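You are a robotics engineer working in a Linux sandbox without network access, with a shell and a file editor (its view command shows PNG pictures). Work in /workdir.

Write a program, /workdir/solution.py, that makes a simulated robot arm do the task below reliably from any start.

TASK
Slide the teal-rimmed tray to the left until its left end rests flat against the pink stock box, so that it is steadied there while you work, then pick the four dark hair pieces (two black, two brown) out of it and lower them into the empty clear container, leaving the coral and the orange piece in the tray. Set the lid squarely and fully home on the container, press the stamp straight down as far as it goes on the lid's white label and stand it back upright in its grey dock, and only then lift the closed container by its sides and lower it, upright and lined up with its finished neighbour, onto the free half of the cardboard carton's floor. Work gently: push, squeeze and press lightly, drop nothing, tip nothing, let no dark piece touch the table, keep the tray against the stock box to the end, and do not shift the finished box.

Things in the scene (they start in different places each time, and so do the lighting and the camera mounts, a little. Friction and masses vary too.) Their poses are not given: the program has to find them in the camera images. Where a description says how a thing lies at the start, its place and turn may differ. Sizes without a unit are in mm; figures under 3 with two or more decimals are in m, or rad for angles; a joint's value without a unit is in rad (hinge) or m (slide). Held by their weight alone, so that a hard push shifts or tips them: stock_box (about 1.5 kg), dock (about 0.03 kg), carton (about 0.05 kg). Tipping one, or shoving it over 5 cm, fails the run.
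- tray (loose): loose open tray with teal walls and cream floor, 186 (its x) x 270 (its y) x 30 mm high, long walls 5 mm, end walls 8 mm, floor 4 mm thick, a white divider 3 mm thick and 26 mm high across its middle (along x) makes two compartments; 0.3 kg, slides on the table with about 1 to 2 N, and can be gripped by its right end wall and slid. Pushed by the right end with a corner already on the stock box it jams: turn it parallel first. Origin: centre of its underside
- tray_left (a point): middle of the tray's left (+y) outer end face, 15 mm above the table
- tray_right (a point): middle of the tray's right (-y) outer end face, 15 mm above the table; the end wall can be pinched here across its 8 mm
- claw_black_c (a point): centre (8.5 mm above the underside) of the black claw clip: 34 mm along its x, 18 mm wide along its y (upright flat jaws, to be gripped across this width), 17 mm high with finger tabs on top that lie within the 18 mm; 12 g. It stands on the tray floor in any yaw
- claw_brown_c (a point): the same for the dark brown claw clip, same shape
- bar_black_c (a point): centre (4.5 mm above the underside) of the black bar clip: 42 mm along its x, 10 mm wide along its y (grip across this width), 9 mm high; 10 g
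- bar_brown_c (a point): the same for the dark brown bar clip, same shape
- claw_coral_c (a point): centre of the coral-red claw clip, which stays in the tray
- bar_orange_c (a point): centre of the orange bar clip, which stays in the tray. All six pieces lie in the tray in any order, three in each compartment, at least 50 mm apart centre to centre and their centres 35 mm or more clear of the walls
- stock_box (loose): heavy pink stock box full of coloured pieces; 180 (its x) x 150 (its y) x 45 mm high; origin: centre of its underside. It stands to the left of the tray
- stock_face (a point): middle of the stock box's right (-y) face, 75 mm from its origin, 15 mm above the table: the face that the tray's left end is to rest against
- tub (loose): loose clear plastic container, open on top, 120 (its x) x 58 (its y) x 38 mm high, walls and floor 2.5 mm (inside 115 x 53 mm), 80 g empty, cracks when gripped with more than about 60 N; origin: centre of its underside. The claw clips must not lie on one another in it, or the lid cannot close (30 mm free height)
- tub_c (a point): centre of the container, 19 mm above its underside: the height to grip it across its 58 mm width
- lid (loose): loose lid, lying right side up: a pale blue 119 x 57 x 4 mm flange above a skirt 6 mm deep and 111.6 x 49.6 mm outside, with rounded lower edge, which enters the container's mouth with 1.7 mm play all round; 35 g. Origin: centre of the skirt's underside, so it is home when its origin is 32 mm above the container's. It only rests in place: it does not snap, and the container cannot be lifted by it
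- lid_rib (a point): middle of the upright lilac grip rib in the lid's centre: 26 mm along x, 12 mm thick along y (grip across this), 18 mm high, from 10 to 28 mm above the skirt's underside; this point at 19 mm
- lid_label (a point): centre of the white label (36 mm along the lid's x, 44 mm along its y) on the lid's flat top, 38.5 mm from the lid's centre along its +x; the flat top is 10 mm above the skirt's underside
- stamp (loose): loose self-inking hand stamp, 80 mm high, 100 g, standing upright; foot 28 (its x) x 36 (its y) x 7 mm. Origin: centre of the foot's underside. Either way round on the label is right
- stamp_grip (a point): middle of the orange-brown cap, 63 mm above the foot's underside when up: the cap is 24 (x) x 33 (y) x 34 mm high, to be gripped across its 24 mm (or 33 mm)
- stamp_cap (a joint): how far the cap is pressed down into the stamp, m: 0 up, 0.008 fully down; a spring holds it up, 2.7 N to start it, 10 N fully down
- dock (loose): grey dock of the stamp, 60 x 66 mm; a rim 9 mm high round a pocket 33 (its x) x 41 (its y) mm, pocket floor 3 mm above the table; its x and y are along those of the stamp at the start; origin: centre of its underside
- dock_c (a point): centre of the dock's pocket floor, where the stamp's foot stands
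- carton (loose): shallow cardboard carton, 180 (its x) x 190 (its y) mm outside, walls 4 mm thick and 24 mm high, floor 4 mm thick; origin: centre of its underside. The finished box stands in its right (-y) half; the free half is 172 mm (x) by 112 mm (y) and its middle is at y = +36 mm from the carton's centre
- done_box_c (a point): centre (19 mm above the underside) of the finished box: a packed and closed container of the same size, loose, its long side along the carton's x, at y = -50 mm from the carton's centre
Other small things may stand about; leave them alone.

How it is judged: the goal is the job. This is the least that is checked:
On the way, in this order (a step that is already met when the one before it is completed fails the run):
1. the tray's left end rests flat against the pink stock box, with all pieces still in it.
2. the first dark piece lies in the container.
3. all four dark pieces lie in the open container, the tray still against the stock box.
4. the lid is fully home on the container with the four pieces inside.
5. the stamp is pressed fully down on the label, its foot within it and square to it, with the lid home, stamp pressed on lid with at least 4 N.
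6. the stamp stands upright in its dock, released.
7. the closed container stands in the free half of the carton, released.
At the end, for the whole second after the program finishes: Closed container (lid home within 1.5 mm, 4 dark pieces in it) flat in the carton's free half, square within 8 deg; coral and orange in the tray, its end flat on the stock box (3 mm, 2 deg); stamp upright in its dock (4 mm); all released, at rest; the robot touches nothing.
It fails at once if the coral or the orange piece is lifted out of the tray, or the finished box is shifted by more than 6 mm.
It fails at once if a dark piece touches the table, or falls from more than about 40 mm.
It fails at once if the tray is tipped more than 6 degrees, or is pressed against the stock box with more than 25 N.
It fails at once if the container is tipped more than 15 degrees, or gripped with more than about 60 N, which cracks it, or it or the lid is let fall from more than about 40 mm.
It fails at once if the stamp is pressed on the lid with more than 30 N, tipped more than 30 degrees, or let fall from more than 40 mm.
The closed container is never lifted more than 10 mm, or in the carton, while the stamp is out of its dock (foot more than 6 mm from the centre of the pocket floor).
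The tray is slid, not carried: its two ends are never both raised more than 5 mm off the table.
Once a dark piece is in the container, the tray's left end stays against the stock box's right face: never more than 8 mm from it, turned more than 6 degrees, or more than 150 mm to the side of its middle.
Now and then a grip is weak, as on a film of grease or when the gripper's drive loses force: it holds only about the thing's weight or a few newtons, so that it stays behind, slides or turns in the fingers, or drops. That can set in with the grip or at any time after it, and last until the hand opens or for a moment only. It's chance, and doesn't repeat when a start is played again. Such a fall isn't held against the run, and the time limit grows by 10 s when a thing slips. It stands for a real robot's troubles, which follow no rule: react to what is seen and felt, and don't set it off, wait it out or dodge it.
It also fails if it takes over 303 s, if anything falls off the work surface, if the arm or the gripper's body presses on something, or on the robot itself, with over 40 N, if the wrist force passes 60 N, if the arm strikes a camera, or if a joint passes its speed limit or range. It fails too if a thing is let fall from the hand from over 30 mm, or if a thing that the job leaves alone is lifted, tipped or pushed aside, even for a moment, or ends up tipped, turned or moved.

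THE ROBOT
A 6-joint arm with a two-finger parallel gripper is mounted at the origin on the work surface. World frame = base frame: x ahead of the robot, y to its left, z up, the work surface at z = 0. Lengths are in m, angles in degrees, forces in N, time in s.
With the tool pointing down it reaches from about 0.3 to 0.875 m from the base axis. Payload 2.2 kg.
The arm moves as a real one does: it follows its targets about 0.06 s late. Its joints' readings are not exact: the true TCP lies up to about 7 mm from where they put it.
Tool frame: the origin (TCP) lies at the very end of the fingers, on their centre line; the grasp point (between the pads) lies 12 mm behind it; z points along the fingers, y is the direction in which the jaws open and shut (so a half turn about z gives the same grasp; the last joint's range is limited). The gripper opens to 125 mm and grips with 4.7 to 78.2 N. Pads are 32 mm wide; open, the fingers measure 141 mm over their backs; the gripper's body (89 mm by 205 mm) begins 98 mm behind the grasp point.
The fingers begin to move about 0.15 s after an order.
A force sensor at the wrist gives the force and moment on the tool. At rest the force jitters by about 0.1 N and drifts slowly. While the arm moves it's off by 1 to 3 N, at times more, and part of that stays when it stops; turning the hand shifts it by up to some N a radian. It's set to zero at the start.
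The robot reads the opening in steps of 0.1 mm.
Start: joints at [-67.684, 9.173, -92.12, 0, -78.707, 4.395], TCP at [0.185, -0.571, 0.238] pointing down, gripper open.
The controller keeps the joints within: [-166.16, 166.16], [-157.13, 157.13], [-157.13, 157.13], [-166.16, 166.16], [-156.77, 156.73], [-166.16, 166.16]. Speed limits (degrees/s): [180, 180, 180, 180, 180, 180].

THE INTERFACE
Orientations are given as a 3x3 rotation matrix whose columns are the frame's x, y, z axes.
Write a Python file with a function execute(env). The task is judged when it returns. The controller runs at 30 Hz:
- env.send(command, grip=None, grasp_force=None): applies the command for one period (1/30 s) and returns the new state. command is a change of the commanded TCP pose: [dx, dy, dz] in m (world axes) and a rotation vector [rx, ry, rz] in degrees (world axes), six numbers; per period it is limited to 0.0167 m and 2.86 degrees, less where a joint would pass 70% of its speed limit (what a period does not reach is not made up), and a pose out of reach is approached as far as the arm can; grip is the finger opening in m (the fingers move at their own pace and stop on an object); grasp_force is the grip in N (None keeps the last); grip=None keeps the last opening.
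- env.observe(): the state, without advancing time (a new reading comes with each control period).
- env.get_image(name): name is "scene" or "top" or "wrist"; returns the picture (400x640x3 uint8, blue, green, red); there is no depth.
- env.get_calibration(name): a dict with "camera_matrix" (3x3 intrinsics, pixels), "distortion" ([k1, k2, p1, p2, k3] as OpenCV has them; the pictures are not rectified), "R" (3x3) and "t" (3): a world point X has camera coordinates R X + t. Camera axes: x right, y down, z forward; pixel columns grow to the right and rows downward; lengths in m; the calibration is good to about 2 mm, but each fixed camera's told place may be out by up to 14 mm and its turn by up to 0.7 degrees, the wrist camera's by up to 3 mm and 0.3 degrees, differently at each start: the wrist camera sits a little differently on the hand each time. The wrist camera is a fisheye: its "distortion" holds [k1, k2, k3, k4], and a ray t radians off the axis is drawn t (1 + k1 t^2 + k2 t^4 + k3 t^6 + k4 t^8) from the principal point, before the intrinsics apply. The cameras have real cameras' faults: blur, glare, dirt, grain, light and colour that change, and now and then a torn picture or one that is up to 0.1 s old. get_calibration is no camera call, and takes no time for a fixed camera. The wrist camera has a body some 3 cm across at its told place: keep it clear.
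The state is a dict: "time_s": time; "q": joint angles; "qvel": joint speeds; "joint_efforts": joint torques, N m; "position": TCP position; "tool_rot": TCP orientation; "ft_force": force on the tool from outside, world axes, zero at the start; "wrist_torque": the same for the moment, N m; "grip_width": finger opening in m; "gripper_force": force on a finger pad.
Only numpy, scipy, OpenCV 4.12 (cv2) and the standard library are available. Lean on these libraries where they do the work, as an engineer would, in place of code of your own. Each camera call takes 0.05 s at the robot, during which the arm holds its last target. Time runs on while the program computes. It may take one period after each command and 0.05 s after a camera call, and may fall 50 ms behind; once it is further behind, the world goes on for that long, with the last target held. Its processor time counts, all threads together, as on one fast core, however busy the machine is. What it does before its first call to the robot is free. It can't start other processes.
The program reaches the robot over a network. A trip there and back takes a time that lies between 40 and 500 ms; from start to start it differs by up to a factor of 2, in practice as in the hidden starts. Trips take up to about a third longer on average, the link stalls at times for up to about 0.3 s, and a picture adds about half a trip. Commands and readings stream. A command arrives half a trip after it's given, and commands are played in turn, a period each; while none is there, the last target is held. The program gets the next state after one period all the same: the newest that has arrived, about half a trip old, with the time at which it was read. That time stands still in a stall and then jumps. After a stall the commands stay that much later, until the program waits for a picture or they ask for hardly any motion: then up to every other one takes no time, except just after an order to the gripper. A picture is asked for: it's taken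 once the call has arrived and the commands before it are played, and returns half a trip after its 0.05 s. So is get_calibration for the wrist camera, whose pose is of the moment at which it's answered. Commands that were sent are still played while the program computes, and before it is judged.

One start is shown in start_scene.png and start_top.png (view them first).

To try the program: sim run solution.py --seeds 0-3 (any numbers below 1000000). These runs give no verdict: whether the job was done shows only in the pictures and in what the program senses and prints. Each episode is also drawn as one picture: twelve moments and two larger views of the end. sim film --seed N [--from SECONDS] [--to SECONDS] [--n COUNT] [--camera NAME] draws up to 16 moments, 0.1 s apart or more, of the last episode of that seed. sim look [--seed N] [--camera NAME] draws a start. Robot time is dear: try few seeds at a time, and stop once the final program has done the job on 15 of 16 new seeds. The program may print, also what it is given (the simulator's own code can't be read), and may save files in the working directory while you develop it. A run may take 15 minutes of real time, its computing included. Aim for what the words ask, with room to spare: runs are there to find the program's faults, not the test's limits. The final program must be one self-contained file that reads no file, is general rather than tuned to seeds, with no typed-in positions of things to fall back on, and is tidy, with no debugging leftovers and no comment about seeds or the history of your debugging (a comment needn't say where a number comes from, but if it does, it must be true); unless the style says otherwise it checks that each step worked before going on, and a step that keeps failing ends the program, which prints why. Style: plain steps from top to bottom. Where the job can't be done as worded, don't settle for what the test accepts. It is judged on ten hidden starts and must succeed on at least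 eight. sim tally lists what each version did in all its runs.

View /workdir/start_scene.png

View /workdir/start_top.png

```bash
cd /workdir; ls -la; sim --help; sim run --help; sim look --help; sim film --help; nproc; python3 -V
```

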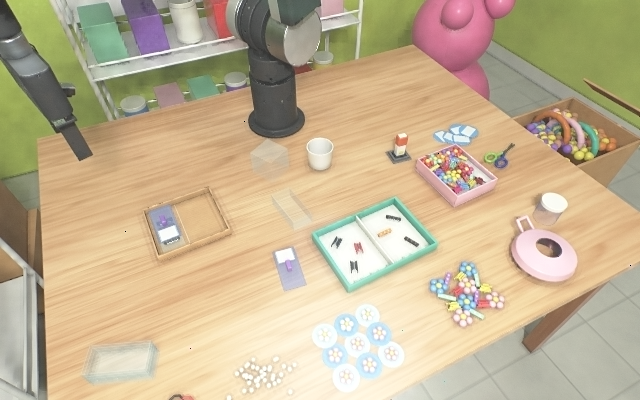

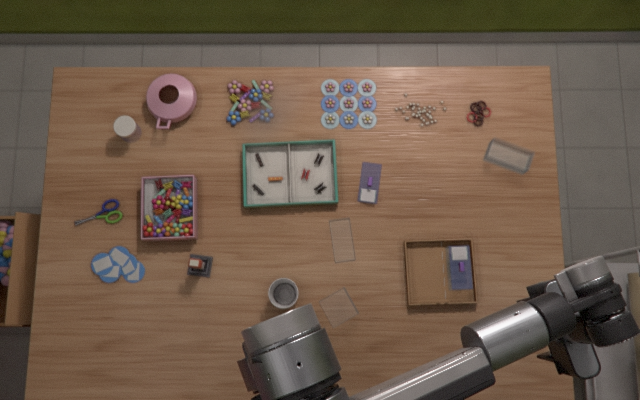

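```text
total 748
drwxr-xr-x  3 agent agent   4096 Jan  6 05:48 .
drwxr-xr-x 23 root  root    4096 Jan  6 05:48 ..
drwxr-xr-x  2 agent agent   4096 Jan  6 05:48 pics
-rw-r--r--  1 agent agent 374537 Jan  1  1970 start_scene.png
-rw-r--r--  1 agent agent 373281 Jan  1  1970 start_top.png
usage: sim [-h] {run,look,film,tally} ...

positional arguments:
  {run,look,film,tally}

options:
  -h, --help            show this help message and exit
usage: sim run [-h] [--seeds SEEDS] [--film] program

positional arguments:
  program

options:
  -h, --help     show this help message and exit
  --seeds SEEDS
  --film
usage: sim look [-h] [--seed SEED] [--camera CAMERA]

options:
  -h, --help       show this help message and exit
  --seed SEED
  --camera CAMERA
usage: sim film [-h] [--seed SEED] [--from START] [--to STOP] [--n N]
                [--camera CAMERA]

options:
  -h, --help       show this help message and exit
  --seed SEED
  --from START
  --to STOP
  --n N
  --camera CAMERA
4
Python 3.13.15
```

```bash
cd /workdir; for s in 0 1 2 3 4 5 6 7; do sim look --seed $s --camera top; done; sim look --seed 0 --camera wrist; sim look --seed 1; ls pics; python3 -c "import cv2,scipy,numpy;print(cv2.__version__,scipy.__version__,numpy.__version__)"; pip list 2>/dev/null
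```

```text
picture: /workdir/pics/look_1.png
picture: /workdir/pics/look_2.png
picture: /workdir/pics/look_3.png
picture: /workdir/pics/look_4.png
picture: /workdir/pics/look_5.png
picture: /workdir/pics/look_6.png
picture: /workdir/pics/look_7.png
picture: /workdir/pics/look_8.png
picture: /workdir/pics/look_9.png
picture: /workdir/pics/look_10.png
look_1.png
look_10.png
look_2.png
look_3.png
look_4.png
look_5.png
look_6.png
look_7.png
look_8.png
look_9.png
4.12.0 1.16.1 2.3.5
```

```bash
cd /workdir; python3 -c "
import cv2,numpy as np
I=[cv2.imread(f'pics/look_{i}.png') for i in range(1,11)]
print([i.shape for i in I])
cv2.imwrite('m.png',np.vstack([np.hstack(I[i:i+2]) for i in (0,2,4,6)]))"
```

View /workdir/m.png

View /workdir/pics/look_9.png

```text
[(400, 640, 3), (400, 640, 3), (400, 640, 3), (400, 640, 3), (400, 640, 3), (400, 640, 3), (400, 640, 3), (400, 640, 3), (400, 640, 3), (400, 640, 3)]
```

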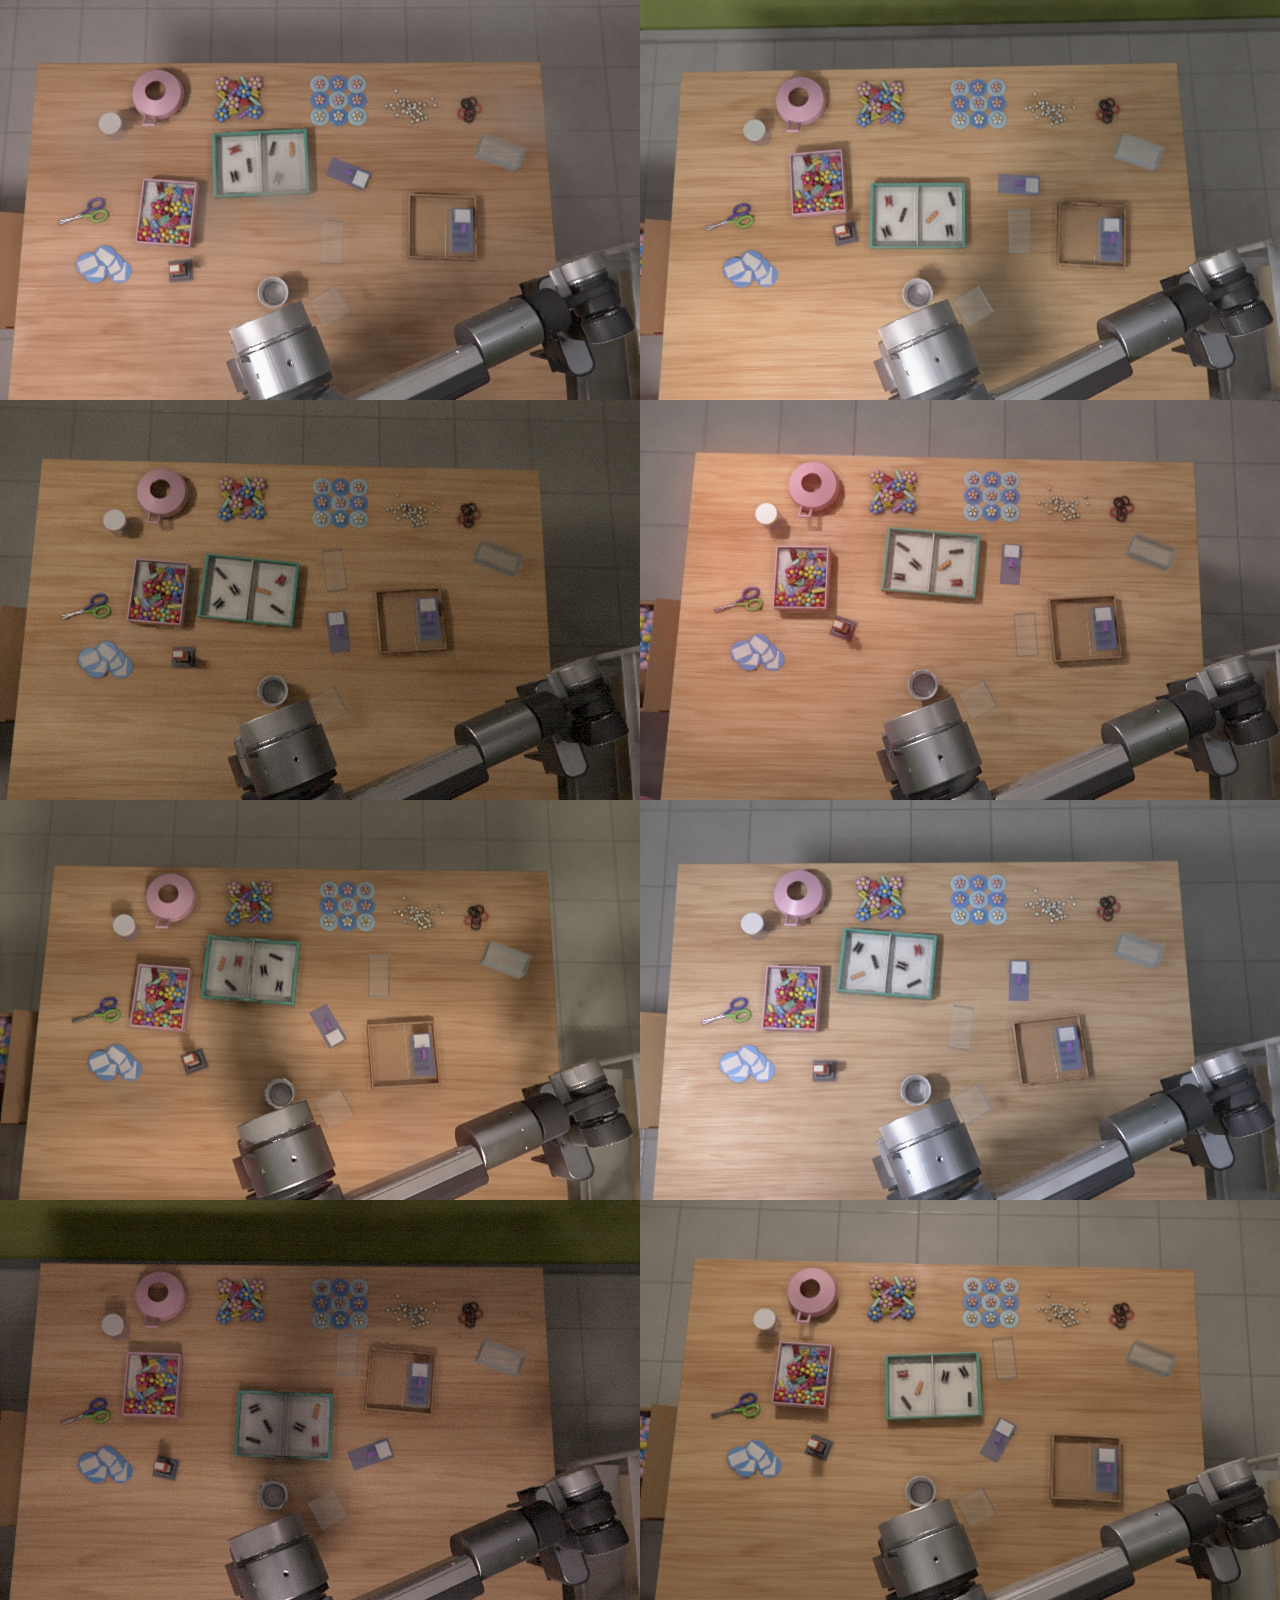

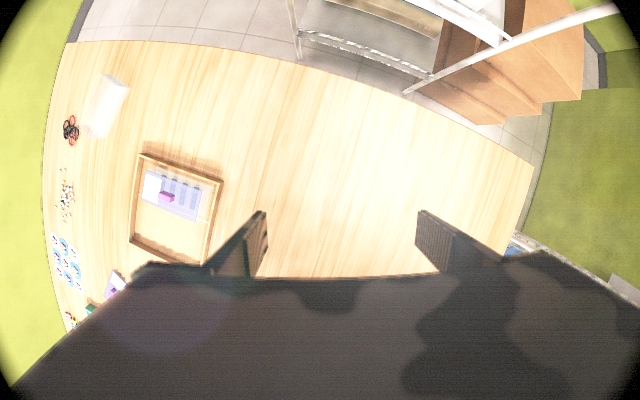

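```bash
cd /workdir; mkdir -p d; cat > p0.py <<'E'
import numpy as np, cv2, pickle, time
np.set_printoptions(precision=4,suppress=True)
def execute(env):
    s=env.observe(); print(s)
    for n in ('top','scene','wrist'):
        c=env.get_calibration(n); print(n,c, 'pos',-np.array(c['R']).T@np.array(c['t']), env.observe()['time_s'])
    R=np.array(s['tool_rot']);p=np.array(s['position'])
    Rc=np.array(c['R']);print(R.T@Rc.T, R.T@(-Rc.T@np.array(c['t'])-p))
    for n in ('top','scene','wrist'):
        im=env.get_image(n); print(env.observe()['time_s'])
    for i in range(40):
        s=env.send([0,0,0.003 if i<10 else 0,0,0,0],grip=0.0)
        print(i,s['time_s'],s['position'],s['grip_width'],s['gripper_force'],s['ft_force'])
    for i in range(30):
        s=env.send([0]*6)
    print(s)
    cv2.imwrite('d/closed.png',env.get_image('wrist'))
E
sim run p0.py --seeds 0
```

```text
seed 0: ran (4.78 s)
  peaks (forces smoothed over 0.04 s; joint_speed as a share of its limit): {'wrist_N': 3.06, 'joint_speed': 0.07}
  printed:
    {'time_s': 0.0, 'q': array([-67.6792,   9.5252, -92.6912,   0.1369, -78.6909,   4.3943]), 'qvel': array([-0.0005,  0.3551, -0.6967,  0.0977, -0.1716,  0.0118]), 'joint_efforts': array([  0.005 , -39.5419,  30.0171,  -1.8284,  -0.1187,   0.0024]), 'position': array([ 0.1834, -0.5654,  0.2294]), 'tool_rot': array([[ 0.3073, -0.9516, -0.0038],
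           [-0.9515, -0.3073,  0.0155],
           [-0.016 , -0.0011, -0.9999]]), 'ft_force': array([0., 0., 0.]), 'wrist_torque': array([-0.0001, -0.0011,  0.0007]), 'gripper_force': 0.0, 'grip_width': 0.12500799999999998}
    top {'camera_matrix': array([[604.8,   0. , 310.6],
           [  0. , 604.8, 207.8],
           [  0. ,   0. ,   1. ]]), 'distortion': array([0.0177, 0.    , 0.    , 0.    , 0.    ]), 'R': array([[-0.013 , -0.9999, -0.0001],
           [-0.9832,  0.0128, -0.1821],
           [ 0.1821, -0.0023, -0.9833]]), 't': array([-0.0556,  0.5062,  1.6325])} pos [ 0.1997 -0.0584  1.6974] 0.0
    scene {'camera_matrix': array([[399.5,   0. , 321.1],
           [  0. , 399.5, 208.5],
           [  0. ,   0. ,   1. ]]), 'distortion': array([0.0338, 0.    , 0.    , 0.    , 0.    ]), 'R': array([[ 0.4638,  0.8859,  0.0062],
           [ 0.6709, -0.3466, -0.6555],
           [-0.5786,  0.3082, -0.7551]]), 't': array([-0.1842, -0.2928,  1.4325])} pos [ 1.1107 -0.3799  0.891 ] 0.0
    wrist {'camera_matrix': array([[265.145,   0.   , 315.96 ],
           [  0.   , 265.475, 198.75 ],
           [  0.   ,   0.   ,   1.   ]]), 'distortion': array([-0.0184, -0.0012, -0.0013,  0.    ]), 'R': array([[-0.9519, -0.3064, -0.0021],
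           [-0.2989,  0.9273,  0.2252],
           [-0.0671,  0.215 , -0.9743]]), 't': array([0.0233, 0.5493, 0.57  ])} pos [ 0.2246 -0.6247  0.4317] 0.075
    [[-0.001  -0.9778 -0.2096]
     [ 1.     -0.0008 -0.0011]
     [ 0.001  -0.2096  0.9778]] [ 0.0659 -0.0211 -0.2033]
    0.2667
    0.5417
    0.825
    0 0.85 [ 0.1833 -0.5651  0.2291] 0.12500799999999998 0.0 [-0.2084  0.1297 -0.5993]
    1 0.9 [ 0.1833 -0.5652  0.2292] 0.12500799999999998 0.0 [-0.2139  0.079  -0.3831]
    2 0.925 [ 0.1833 -0.5652  0.2292] 0.12500799999999998 0.0 [-0.157   0.0771 -0.4592]
    3 0.9667 [ 0.1833 -0.5652  0.2292] 0.12500799999999998 0.0 [-0.2154 -0.0407 -0.403 ]
    4 0.9833 [ 0.1833 -0.5652  0.2292] 0.12500799999999998 0.0 [-0.1948  0.0726 -0.5241]
    5 1.0167 [ 0.1833 -0.5651  0.2291] 0.12500799999999998 0.0 [ 0.0241 -0.5178 -1.2196]
    6 1.05 [ 0.1831 -0.5644  0.2296] 0.12500799999999998 0.0 [-0.0856  0.1473 -2.7396]
    7 1.0917 [ 0.1828 -0.5637  0.2326] 0.12500799999999998 0.0 [-0.6601  1.3094 -3.5159]
    8 1.125 [ 0.1831 -0.5648  0.237 ] 0.12469599999999999 0.0 [-0.5517  1.3048 -2.0458]
    9 1.1583 [ 0.1836 -0.5666  0.2422] 0.12053599999999999 0.0 [ 0.059  -0.0198 -0.4658]
    10 1.175 [ 0.1839 -0.5675  0.2448] 0.11741599999999999 0.0 [ 0.0652 -0.6429  0.0238]
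    11 1.2333 [ 0.1844 -0.5693  0.2532] 0.103792 0.0 [-0.1178  0.0553 -0.01  ]
    12 1.25 [ 0.1844 -0.5696  0.2553] 0.09952799999999999 0.0 [-0.4037 -0.0306  0.1179]
    13 1.2917 [ 0.1845 -0.57    0.26  ] 0.08839999999999999 0.0 [-0.7088 -0.1875 -0.0869]
    14 1.3083 [ 0.1846 -0.5701  0.2618] 0.08392799999999999 0.0 [-0.929   0.3133 -0.3937]
    15 1.3583 [ 0.1847 -0.5704  0.2667] 0.07030399999999999 0.0 [-0.3313  1.6158  0.0453]
    16 1.4 [ 0.185  -0.5715  0.2695] 0.05876 0.0 [-0.1682  0.3251  1.3175]
    17 1.4167 [ 0.185  -0.5719  0.2701] 0.054183999999999996 0.0 [-0.2626 -0.3037  1.459 ]
    18 1.4667 [ 0.185  -0.5715  0.2695] 0.040456 0.0 [-0.0276  0.0721  0.137 ]
    19 1.5 [ 0.1848 -0.5708  0.2685] 0.0312 0.0 [-0.1833  0.8536 -1.6152]
    20 1.525 [ 0.1847 -0.5706  0.2682] 0.024336 0.0 [-0.3493  0.5938 -1.9599]
    21 1.5583 [ 0.1847 -0.5708  0.2685] 0.015184 0.0 [-0.5891  0.3792 -1.2939]
    22 1.6 [ 0.1848 -0.5713  0.2695] 0.006344 0.0 [-0.2217  0.4149  0.3448]
    23 1.625 [ 0.185  -0.5715  0.2697] 0.003744 0.0 [ 0.0857 -0.1563  0.8484]
    24 1.6667 [ 0.1849 -0.5712  0.2692] 0.00156 0.0 [ 0.1808  0.1381 -0.2364]
    25 1.6917 [ 0.1847 -0.5709  0.2687] 0.000936 0.0 [-0.2634  0.3816 -1.2566]
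    26 1.7333 [ 0.1846 -0.5708  0.2684] 0.000416 0.0 [-0.3499  0.4101 -1.5028]
    27 1.75 [ 0.1847 -0.5709  0.2686] 0.000416 0.0 [-0.1819  0.4099 -1.2933]
    28 1.7833 [ 0.1848 -0.5712  0.2692] 0.000416 0.0 [-0.5899  0.2824 -0.4252]
    29 1.8333 [ 0.1849 -0.5713  0.2695] 0.000416 0.0 [ 0.0169 -0.0489  0.1367]
    30 1.8583 [ 0.1849 -0.5712  0.2692] 0.000416 0.0 [ 0.0287 -0.2013 -0.28  ]
    31 1.9 [ 0.1847 -0.5709  0.2687] 0.000416 0.0 [-0.1818  0.3968 -1.2199]
    32 1.9333 [ 0.1847 -0.5709  0.2686] 0.000416 0.0 [-0.076   0.3769 -1.1122]
    33 1.9667 [ 0.1848 -0.5711  0.269 ] 0.000416 0.0 [ 0.0957  0.0805 -0.6475]
    34 2.0 [ 0.1849 -0.5713  0.2693] 0.000416 0.0 [-0.0155  0.0403  0.091 ]
    35 2.0333 [ 0.1849 -0.5713  0.2693] 0.000416 0.0 [ 0.031   0.1964 -0.0145]
    36 2.05 [ 0.1848 -0.5712  0.2692] 0.000416 0.0 [ 0.03    0.1164 -0.3574]
    37 2.1 [ 0.1847 -0.5709  0.2687] 0.000416 0.0 [-0.2847  0.3175 -1.0037]
    38 2.1333 [ 0.1847 -0.5709  0.2688] 0.000416 0.0 [-0.2447  0.3617 -0.962 ]
    39 2.1667 [ 0.1848 -0.5711  0.269 ] 0.000416 0.0 [-0.2741  0.2203 -0.6815]
    {'time_s': 3.1667, 'q': array([-67.6834,   8.4282, -89.6862,   0.0072, -81.835 ,   4.3945]), 'qvel': array([-0.0671, -0.1126, -0.0281, -0.1376,  0.0259, -0.0368]), 'joint_efforts': array([  0.0274, -37.4458,  28.9876,  -1.9422,  -0.5801,  -0.0102]), 'position': array([ 0.1848, -0.5711,  0.2691]), 'tool_rot': array([[ 0.3077, -0.9515,  0.0005],
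           [-0.9515, -0.3077, -0.0008],
           [ 0.0009, -0.0002, -1.    ]]), 'ft_force': array([-0.1927,  0.2092, -0.6631]), 'wrist_torque': array([ 0.0528,  0.0233, -0.0029]), 'gripper_force': 0.0, 'grip_width': 0.000416}
seed 0 drawn, picture: /workdir/pics/film_1_0.png
1 run
```

View /workdir/d/closed.png

View /workdir/pics/film_1_0.png

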